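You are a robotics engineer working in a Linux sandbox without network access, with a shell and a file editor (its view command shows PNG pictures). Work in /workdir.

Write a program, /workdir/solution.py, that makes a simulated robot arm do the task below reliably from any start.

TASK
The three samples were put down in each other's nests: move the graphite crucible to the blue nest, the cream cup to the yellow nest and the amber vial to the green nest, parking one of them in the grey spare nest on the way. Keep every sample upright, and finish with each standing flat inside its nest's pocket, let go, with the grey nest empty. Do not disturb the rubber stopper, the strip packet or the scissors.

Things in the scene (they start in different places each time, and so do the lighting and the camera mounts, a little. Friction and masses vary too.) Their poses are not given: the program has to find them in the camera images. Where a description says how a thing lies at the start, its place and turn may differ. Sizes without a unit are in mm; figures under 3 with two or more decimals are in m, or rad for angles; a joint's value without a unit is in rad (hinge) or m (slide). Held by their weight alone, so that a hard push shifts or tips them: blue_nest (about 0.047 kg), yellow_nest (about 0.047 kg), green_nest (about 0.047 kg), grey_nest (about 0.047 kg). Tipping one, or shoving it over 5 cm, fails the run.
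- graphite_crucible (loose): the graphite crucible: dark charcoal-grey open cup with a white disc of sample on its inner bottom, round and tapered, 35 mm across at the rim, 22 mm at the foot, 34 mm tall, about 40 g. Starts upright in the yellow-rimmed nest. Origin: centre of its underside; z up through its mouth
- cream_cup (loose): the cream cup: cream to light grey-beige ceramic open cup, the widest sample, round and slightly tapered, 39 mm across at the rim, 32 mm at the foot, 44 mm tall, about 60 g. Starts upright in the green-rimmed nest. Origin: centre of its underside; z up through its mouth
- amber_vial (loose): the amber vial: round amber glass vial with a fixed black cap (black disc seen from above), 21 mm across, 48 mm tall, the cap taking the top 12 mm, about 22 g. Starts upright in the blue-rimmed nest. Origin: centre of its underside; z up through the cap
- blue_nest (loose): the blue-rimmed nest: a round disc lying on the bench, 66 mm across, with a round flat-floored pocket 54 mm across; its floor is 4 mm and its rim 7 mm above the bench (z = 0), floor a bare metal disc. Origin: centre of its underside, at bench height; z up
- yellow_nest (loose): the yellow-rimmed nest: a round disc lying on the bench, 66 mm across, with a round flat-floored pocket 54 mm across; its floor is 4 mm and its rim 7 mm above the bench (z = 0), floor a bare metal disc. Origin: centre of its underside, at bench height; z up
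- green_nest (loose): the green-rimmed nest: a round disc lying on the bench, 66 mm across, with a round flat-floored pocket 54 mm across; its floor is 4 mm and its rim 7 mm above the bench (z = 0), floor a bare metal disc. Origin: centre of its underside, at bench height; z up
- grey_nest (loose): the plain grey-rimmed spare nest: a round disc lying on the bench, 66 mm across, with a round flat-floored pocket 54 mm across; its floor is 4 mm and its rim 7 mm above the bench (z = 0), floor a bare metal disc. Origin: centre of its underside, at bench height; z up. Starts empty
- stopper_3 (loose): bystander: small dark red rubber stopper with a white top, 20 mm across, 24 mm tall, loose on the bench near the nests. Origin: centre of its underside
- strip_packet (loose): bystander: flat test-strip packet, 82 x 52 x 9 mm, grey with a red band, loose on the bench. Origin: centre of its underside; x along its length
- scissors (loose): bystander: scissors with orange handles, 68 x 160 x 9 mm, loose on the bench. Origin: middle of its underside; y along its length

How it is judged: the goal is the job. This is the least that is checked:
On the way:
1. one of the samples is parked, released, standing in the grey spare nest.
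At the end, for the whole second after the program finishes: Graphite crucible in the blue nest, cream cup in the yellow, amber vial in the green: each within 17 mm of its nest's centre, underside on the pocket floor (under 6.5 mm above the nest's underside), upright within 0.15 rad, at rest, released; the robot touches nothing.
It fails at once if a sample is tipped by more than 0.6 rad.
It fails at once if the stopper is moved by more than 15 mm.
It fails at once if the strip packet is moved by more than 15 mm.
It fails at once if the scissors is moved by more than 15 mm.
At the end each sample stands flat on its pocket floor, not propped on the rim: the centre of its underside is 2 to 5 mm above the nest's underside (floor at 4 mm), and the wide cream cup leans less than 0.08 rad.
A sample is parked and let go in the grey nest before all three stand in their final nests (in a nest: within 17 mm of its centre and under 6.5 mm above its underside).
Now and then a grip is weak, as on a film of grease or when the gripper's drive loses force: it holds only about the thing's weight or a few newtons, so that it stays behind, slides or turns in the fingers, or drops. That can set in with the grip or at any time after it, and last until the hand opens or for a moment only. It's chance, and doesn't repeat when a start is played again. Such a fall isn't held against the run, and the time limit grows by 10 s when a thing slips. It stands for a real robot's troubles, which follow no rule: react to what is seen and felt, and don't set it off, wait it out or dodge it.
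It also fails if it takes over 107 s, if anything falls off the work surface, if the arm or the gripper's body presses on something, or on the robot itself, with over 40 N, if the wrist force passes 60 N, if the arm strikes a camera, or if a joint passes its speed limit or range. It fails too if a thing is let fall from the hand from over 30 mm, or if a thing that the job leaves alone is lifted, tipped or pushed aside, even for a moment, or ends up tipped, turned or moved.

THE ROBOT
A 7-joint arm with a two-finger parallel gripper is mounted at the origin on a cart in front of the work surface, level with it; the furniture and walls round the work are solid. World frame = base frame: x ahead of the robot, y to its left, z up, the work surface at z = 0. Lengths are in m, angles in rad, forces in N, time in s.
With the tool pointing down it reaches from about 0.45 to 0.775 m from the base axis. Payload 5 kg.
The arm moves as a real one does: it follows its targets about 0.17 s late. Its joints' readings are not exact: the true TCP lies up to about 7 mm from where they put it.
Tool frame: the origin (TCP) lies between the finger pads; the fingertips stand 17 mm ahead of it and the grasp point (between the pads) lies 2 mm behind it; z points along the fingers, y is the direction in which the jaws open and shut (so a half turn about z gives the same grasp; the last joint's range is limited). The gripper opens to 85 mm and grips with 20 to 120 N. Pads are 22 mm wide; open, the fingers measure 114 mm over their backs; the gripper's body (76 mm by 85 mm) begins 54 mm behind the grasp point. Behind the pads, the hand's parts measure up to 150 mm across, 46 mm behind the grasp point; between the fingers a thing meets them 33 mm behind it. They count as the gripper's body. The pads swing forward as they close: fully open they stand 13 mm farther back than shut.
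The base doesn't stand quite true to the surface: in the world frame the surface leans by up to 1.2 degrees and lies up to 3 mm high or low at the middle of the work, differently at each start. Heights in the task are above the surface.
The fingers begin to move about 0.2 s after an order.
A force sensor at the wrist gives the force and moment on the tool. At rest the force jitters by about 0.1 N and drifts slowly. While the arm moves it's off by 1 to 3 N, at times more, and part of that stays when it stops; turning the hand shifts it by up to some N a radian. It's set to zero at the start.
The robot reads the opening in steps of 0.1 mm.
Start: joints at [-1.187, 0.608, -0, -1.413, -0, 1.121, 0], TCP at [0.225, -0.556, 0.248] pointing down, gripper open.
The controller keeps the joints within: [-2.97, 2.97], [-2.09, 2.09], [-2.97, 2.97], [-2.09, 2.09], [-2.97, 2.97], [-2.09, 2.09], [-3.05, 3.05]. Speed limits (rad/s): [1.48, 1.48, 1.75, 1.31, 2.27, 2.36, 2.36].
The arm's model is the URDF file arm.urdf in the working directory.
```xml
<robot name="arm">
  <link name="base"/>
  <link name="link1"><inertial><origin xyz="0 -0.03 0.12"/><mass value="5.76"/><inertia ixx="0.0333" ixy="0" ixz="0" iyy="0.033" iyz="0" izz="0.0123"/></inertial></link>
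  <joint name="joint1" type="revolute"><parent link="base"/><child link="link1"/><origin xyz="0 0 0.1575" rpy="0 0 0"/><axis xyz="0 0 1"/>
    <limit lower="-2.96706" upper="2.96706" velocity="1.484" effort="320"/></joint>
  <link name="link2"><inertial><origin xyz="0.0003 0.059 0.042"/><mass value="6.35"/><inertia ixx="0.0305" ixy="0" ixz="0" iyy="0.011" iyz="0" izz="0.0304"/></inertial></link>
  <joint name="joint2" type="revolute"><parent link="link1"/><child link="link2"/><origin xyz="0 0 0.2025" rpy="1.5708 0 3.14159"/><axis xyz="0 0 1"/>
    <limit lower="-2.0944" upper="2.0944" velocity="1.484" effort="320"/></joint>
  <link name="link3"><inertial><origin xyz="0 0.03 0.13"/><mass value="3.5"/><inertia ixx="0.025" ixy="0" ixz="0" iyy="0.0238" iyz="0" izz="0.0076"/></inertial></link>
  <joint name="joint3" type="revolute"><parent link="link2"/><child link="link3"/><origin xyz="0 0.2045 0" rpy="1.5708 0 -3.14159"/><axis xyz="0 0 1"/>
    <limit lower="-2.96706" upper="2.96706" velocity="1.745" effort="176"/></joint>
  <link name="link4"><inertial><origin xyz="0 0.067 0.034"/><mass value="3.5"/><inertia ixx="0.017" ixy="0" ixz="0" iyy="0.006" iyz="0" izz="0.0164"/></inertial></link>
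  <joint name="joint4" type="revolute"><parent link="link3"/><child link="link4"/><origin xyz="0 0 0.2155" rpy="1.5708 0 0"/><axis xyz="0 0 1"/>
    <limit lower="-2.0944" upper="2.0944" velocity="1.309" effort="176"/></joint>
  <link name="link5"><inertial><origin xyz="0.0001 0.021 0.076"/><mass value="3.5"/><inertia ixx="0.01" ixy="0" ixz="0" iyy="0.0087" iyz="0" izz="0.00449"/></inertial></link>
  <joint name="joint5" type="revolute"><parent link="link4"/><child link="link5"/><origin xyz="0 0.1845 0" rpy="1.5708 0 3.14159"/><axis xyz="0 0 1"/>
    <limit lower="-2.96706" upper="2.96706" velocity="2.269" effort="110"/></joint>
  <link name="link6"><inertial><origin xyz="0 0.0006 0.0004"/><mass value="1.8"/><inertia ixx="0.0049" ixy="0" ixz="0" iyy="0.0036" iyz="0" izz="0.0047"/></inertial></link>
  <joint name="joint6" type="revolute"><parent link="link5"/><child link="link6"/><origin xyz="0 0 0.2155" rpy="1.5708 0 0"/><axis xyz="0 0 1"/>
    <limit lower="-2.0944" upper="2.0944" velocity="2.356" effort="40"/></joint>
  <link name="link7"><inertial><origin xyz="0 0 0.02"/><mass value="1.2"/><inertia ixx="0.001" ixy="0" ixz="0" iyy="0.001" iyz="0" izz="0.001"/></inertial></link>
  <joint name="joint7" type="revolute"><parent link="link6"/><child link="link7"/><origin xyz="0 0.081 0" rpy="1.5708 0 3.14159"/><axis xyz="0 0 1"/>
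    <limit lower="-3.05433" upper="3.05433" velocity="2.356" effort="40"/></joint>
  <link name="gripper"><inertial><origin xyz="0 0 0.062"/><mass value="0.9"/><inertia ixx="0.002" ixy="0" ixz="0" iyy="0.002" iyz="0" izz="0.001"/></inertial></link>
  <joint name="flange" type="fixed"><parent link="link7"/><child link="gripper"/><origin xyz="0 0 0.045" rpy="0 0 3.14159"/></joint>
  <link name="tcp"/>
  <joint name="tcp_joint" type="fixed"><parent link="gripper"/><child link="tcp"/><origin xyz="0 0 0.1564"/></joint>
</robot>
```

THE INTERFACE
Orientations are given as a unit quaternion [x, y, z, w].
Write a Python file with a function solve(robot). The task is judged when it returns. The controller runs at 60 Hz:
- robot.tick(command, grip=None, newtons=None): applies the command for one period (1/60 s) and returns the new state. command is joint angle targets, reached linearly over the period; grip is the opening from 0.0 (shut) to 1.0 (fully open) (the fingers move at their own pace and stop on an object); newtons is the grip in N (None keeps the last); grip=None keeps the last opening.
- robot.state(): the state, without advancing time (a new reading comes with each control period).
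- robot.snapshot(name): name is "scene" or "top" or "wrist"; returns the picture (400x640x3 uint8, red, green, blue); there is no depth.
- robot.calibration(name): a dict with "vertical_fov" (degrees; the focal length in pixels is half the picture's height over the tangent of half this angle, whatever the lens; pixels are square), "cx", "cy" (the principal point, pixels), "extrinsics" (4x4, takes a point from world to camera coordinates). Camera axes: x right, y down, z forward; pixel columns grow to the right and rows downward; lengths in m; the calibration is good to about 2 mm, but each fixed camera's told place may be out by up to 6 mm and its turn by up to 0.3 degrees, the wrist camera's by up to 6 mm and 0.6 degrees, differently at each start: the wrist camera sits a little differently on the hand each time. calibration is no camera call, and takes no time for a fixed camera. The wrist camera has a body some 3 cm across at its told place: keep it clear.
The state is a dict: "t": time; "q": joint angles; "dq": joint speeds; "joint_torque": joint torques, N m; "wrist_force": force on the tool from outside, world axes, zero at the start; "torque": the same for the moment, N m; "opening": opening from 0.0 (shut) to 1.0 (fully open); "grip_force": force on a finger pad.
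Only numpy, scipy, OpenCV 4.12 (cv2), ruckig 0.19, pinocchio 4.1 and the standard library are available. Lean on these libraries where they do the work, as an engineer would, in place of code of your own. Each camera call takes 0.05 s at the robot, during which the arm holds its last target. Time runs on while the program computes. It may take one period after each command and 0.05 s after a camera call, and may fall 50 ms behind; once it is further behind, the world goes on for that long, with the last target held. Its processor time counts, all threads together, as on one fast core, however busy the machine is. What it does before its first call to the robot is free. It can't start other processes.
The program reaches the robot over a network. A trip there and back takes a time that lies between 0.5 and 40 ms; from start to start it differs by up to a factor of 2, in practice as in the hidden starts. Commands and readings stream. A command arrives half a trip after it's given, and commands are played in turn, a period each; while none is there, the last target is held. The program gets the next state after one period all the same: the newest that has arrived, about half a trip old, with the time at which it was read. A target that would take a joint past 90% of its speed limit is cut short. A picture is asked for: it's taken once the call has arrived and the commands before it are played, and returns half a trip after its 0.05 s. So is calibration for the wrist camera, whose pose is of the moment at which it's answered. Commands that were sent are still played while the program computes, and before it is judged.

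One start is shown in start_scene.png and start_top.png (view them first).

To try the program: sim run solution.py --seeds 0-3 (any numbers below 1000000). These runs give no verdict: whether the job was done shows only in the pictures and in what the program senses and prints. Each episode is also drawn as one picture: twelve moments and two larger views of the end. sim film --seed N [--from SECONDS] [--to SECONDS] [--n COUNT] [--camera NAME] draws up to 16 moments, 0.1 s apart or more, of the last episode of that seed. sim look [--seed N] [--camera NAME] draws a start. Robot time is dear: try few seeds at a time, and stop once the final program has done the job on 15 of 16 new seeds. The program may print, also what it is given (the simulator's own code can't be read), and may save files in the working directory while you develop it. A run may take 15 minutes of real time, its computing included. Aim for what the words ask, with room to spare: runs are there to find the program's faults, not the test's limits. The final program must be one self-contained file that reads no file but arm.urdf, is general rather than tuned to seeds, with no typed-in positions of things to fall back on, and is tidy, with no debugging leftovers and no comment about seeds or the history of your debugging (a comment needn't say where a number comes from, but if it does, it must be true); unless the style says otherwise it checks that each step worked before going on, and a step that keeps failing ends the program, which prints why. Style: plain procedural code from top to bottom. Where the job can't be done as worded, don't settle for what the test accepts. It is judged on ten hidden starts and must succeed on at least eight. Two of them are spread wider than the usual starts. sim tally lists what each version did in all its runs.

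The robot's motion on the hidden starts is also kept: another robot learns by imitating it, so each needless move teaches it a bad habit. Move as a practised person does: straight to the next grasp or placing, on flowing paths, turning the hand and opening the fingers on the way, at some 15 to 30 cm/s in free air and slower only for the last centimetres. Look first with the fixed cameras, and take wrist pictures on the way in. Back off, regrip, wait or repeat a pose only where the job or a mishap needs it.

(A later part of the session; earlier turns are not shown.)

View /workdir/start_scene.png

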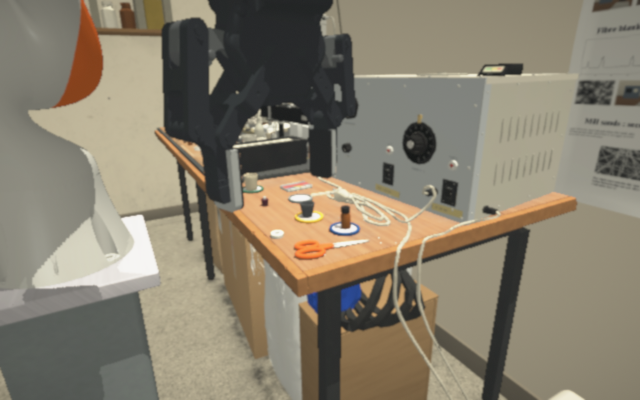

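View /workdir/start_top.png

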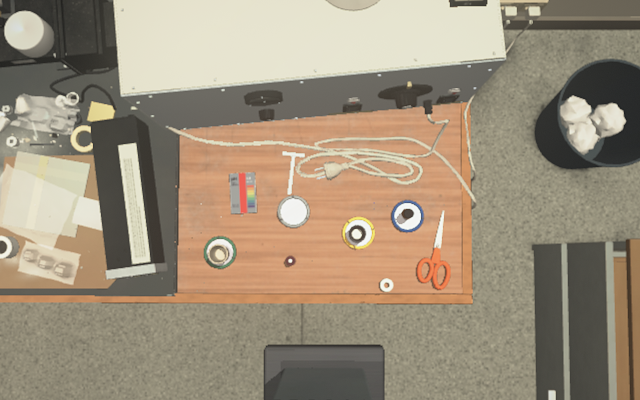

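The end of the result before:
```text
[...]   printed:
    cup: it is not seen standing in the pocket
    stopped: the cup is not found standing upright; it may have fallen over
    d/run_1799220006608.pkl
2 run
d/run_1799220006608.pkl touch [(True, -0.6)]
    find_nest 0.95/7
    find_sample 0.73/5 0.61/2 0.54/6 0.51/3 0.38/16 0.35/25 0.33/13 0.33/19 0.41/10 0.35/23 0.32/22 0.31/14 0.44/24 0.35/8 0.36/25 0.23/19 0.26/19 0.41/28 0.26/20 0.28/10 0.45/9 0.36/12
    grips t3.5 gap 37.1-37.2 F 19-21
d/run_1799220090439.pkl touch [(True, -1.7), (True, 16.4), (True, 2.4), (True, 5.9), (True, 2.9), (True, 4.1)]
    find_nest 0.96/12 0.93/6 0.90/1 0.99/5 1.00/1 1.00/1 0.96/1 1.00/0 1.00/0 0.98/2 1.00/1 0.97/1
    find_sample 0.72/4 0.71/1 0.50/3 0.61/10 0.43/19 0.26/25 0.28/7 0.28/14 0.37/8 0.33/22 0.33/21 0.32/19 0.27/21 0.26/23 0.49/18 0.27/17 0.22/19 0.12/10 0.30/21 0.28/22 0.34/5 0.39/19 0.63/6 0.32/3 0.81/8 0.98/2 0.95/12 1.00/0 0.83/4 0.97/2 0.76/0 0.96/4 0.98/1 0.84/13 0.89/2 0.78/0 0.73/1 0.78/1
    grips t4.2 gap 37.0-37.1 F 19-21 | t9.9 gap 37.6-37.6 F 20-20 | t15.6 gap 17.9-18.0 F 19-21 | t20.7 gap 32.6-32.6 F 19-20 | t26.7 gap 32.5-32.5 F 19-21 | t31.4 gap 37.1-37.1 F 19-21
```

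```bash
cd /workdir; python -m pyflakes solution.py 2>/dev/null; awk 'length>118' solution.py; sim run solution.py --seeds 100-107 | tee r1.txt | grep -v "stands in\|printed"
```

```text
seed 100: ran (27.92 s)
  peaks (forces smoothed over 0.04 s; joint_speed as a share of its limit): {'wrist_N': 16.77, 'joint_speed': 0.66}
    done
seed 101: ran (27.37 s)
  peaks (forces smoothed over 0.04 s; joint_speed as a share of its limit): {'wrist_N': 17.01, 'joint_speed': 0.61}
    done
seed 102: ran (27.9 s)
  peaks (forces smoothed over 0.04 s; joint_speed as a share of its limit): {'wrist_N': 16.56, 'joint_speed': 0.71}
    done
seed 103: ran (27.69 s)
  peaks (forces smoothed over 0.04 s; joint_speed as a share of its limit): {'wrist_N': 22.19, 'joint_speed': 0.69}
    done
seed 104: ran (26.34 s, 0.06 s of it while the program computed)
  peaks (forces smoothed over 0.04 s; joint_speed as a share of its limit): {'wrist_N': 23.43, 'joint_speed': 0.61}
    done
seed 105: ran (26.19 s)
  peaks (forces smoothed over 0.04 s; joint_speed as a share of its limit): {'wrist_N': 23.98, 'joint_speed': 0.65}
    done
seed 106: ran (27.62 s)
  peaks (forces smoothed over 0.04 s; joint_speed as a share of its limit): {'wrist_N': 18.74, 'joint_speed': 0.64}
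    done
seed 107: ran (30.94 s, 0.27 s of it while the program computed)
  peaks (forces smoothed over 0.04 s; joint_speed as a share of its limit): {'wrist_N': 17.23, 'joint_speed': 0.55}
    cup: it slipped out of the fingers
    done
seed 100 drawn, picture: /workdir/pics/film_45_100.png
seed 101 drawn, picture: /workdir/pics/film_45_101.png
seed 102 drawn, picture: /workdir/pics/film_45_102.png
seed 103 drawn, picture: /workdir/pics/film_45_103.png
seed 104 drawn, picture: /workdir/pics/film_45_104.png
seed 105 drawn, picture: /workdir/pics/film_45_105.png
seed 106 drawn, picture: /workdir/pics/film_45_106.png
seed 107 drawn, picture: /workdir/pics/film_45_107.png
8 run
```

```bash
cd /workdir; sim run solution.py --seeds 108-115 | tee r2.txt | grep -v "stands in\|printed\|drawn"; python -c "
import cv2,numpy as np,re
F=re.findall(r'/workdir/pics/\S+png',open('r1.txt').read()+open('r2.txt').read())
for k in (0,1):
  o=[cv2.imread(f)[675:] for f in F[8*k:8*k+8]];o=[np.hstack([i[80:400,100:520],i[60:380,700:1120]]) for i in o]
  cv2.imwrite(f'e{k}.png',np.vstack([np.hstack(o[i:i+2]) for i in range(0,8,2)]))"
```

View /workdir/e0.png

View /workdir/e1.png

```text
seed 108: ran (26.87 s)
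  peaks (forces smoothed over 0.04 s; joint_speed as a share of its limit): {'wrist_N': 20.53, 'joint_speed': 0.63}
    done
seed 109: ran (28.09 s)
  peaks (forces smoothed over 0.04 s; joint_speed as a share of its limit): {'wrist_N': 19.54, 'joint_speed': 0.61}
    done
seed 110: ran (28.38 s)
  peaks (forces smoothed over 0.04 s; joint_speed as a share of its limit): {'wrist_N': 16.05, 'joint_speed': 0.71}
    done
seed 111: ran (30.07 s)
  peaks (forces smoothed over 0.04 s; joint_speed as a share of its limit): {'wrist_N': 21.22, 'joint_speed': 0.7}
    cup: it slipped out of the fingers
    done
seed 112: ran (28.43 s)
  peaks (forces smoothed over 0.04 s; joint_speed as a share of its limit): {'wrist_N': 18.34, 'joint_speed': 0.61}
    done
seed 113: ran (31.72 s)
  peaks (forces smoothed over 0.04 s; joint_speed as a share of its limit): {'wrist_N': 22.67, 'joint_speed': 0.67}
    cup: it slipped out of the fingers
    done
seed 114: ran (32.16 s)
  peaks (forces smoothed over 0.04 s; joint_speed as a share of its limit): {'wrist_N': 16.13, 'joint_speed': 0.61}
    vial: it slipped out of the fingers
    done
seed 115: ran (27.43 s)
  peaks (forces smoothed over 0.04 s; joint_speed as a share of its limit): {'wrist_N': 21.84, 'joint_speed': 0.69}
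    done
8 run
```

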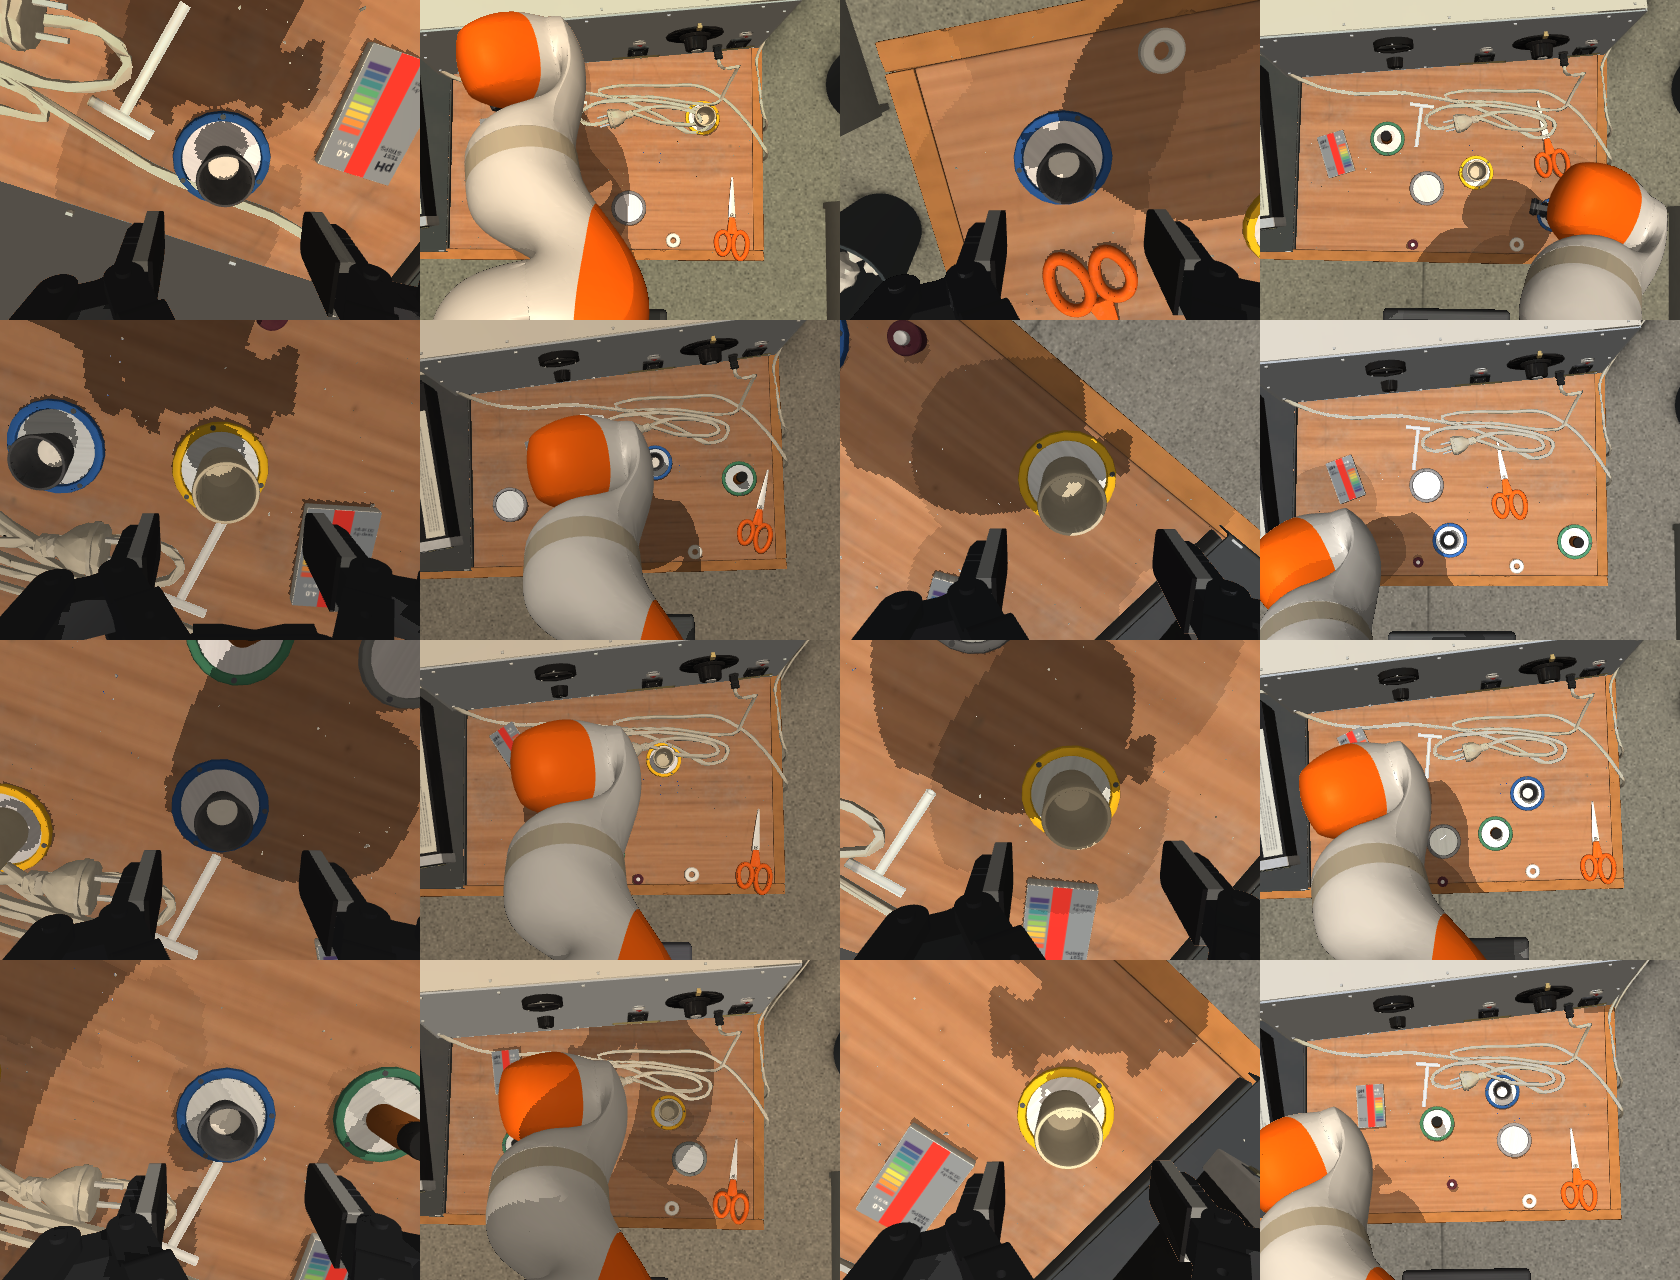

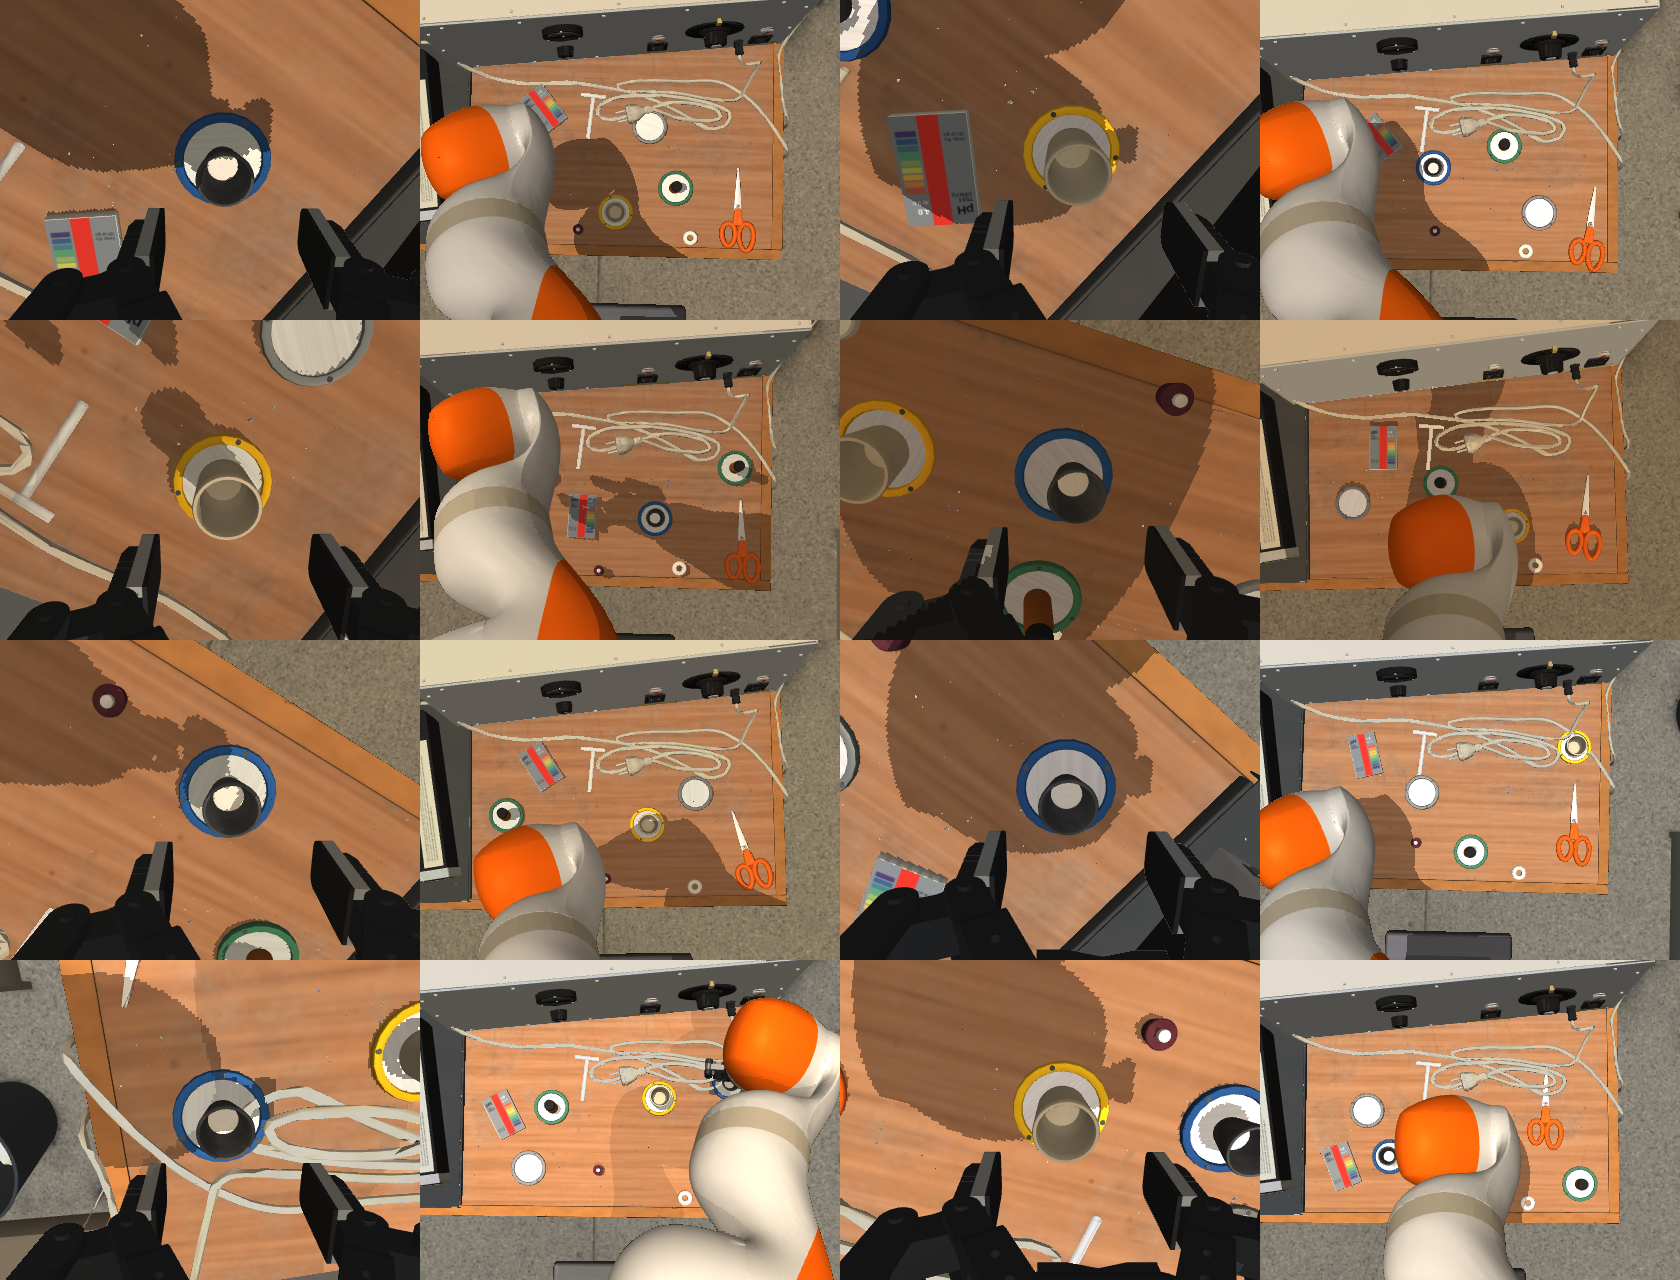

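```bash
cd /workdir; sim tally | tail -25; ls -l --time-style=full-iso solution.py r1.txt r2.txt; grep -h "^seed.*ran\|stands in\|slipped" r1.txt r2.txt | grep -A5 "seed 107\|seed 111\|seed 113\|seed 114"; grep -ni "seed\|debug\|pickle\|open(" solution.py; python -c "
import cv2,numpy as np,re
F=re.findall(r'/workdir/pics/\S+png',open('r1.txt').read()+open('r2.txt').read())
o=[cv2.imread(f)[:675] for f in F if re.search('_(107|111|113|114).png',f)]
cv2.imwrite('m.png',np.vstack([np.hstack(o[:2]),np.hstack(o[2:])]))"
```

View /workdir/m.png

```text
version 1, probe.py: 2 runs, on seeds 0-1; peak wrist force 0 N, highest fall 0 mm, largest shift of a thing to be left alone 0 mm
version 2, collect.py: 3 runs, on seeds 5,20,26; peak wrist force 3 N, highest fall 0 mm, largest shift of a thing to be left alone 0 mm
version 3, dev.py: 1 runs, on seeds 1; peak wrist force 39 N, highest fall 0 mm, largest shift of a thing to be left alone 0 mm
version 4, dev.py: 6 runs, on seeds 2-7; peak wrist force 24 N, highest fall 0 mm, largest shift of a thing to be left alone 0 mm
version 5, dev.py: 8 runs, on seeds 8-15; peak wrist force 24 N, highest fall 0 mm, largest shift of a thing to be left alone 0 mm
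version 6, devdrop.py: 4 runs, on seeds 16-19; peak wrist force 8 N, highest fall 23 mm, largest shift of a thing to be left alone 0 mm
version 7, dev.py: 8 runs, on seeds 20-27; peak wrist force 23 N, highest fall 0 mm, largest shift of a thing to be left alone 0 mm
version 8, devfault.py: 3 runs, on seeds 20-22; peak wrist force 21 N, highest fall 0 mm, largest shift of a thing to be left alone 0 mm
version 9, devfault.py: 2 runs, on seeds 21-22; peak wrist force 17 N, highest fall 0 mm, largest shift of a thing to be left alone 0 mm
version 10, solution.py as it stands: 16 runs, on seeds 100-115; peak wrist force 24 N, highest fall 0 mm, largest shift of a thing to be left alone 0 mm
-rw-r--r-- 1 agent agent  2962 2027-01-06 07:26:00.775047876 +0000 r1.txt
-rw-r--r-- 1 agent agent  2964 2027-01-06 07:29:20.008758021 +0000 r2.txt
-rw-r--r-- 1 agent agent 35728 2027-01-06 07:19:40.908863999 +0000 solution.py
seed 107: ran (30.94 s, 0.27 s of it while the program computed)
    cup stands in the grey nest
    vial stands in the green nest
    crucible stands in the blue nest
    cup: it slipped out of the fingers
    cup stands in the yellow nest
--
seed 111: ran (30.07 s)
    crucible stands in the grey nest
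    cup: it slipped out of the fingers
    cup stands in the yellow nest
    vial stands in the green nest
    crucible stands in the blue nest
--
seed 113: ran (31.72 s)
    crucible stands in the grey nest
    cup: it slipped out of the fingers
    cup stands in the yellow nest
    vial stands in the green nest
    crucible stands in the blue nest
seed 114: ran (32.16 s)
    crucible stands in the grey nest
    cup stands in the yellow nest
    vial: it slipped out of the fingers
    vial stands in the green nest
    crucible stands in the blue nest
```

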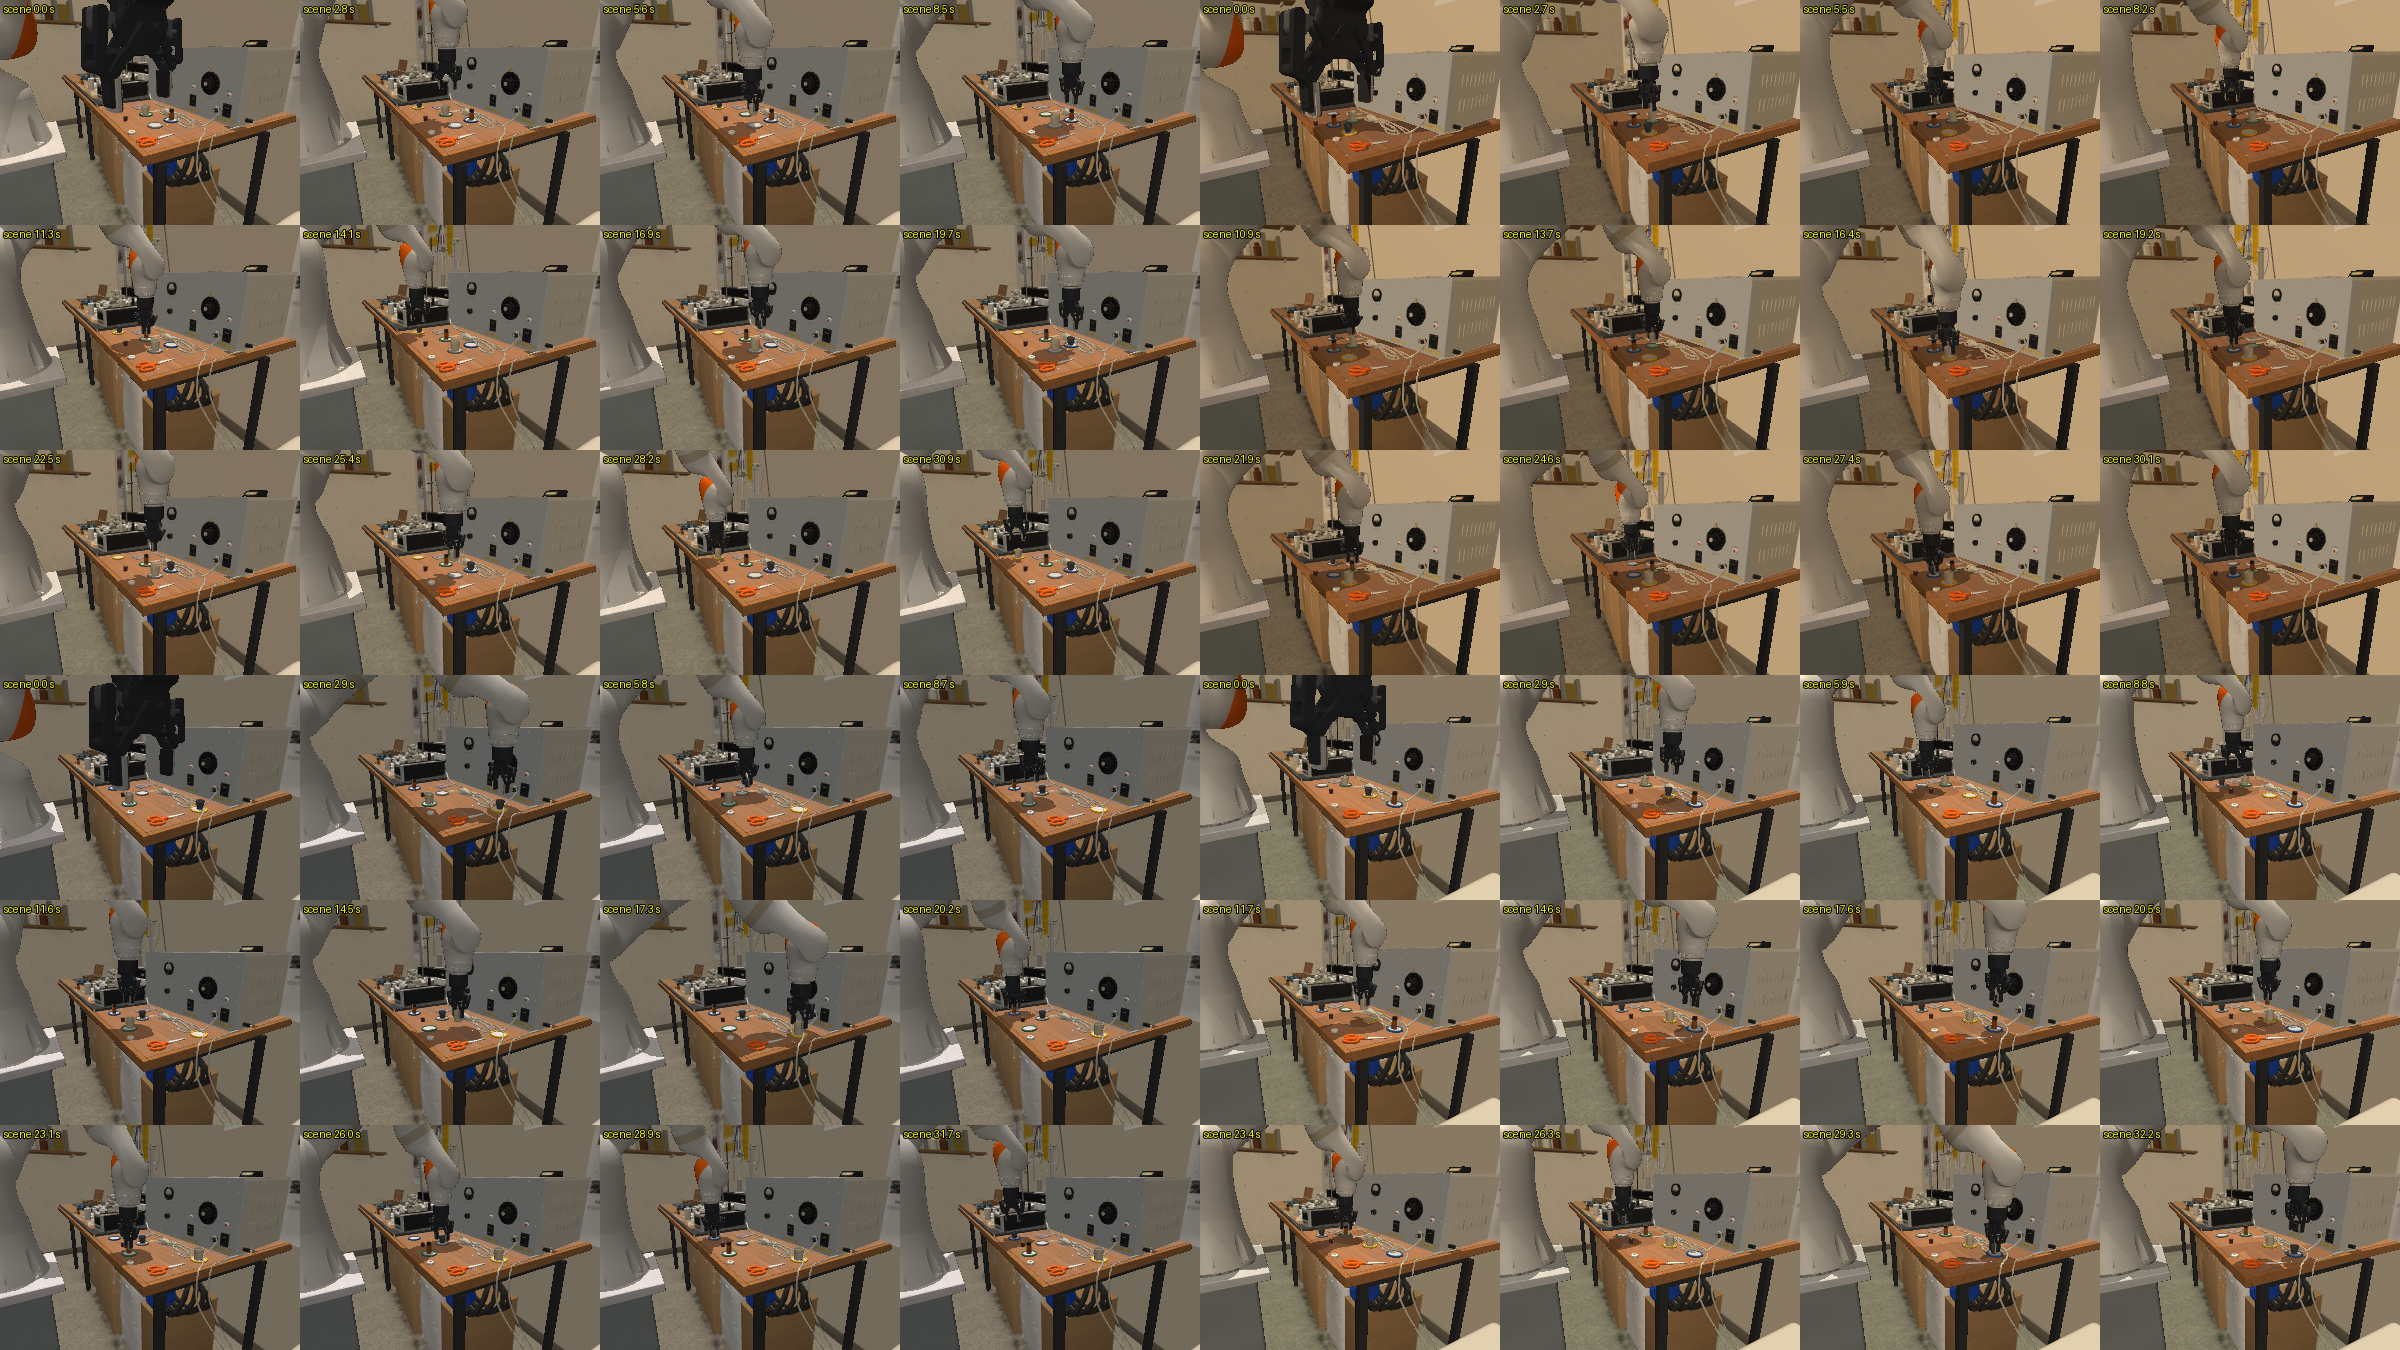

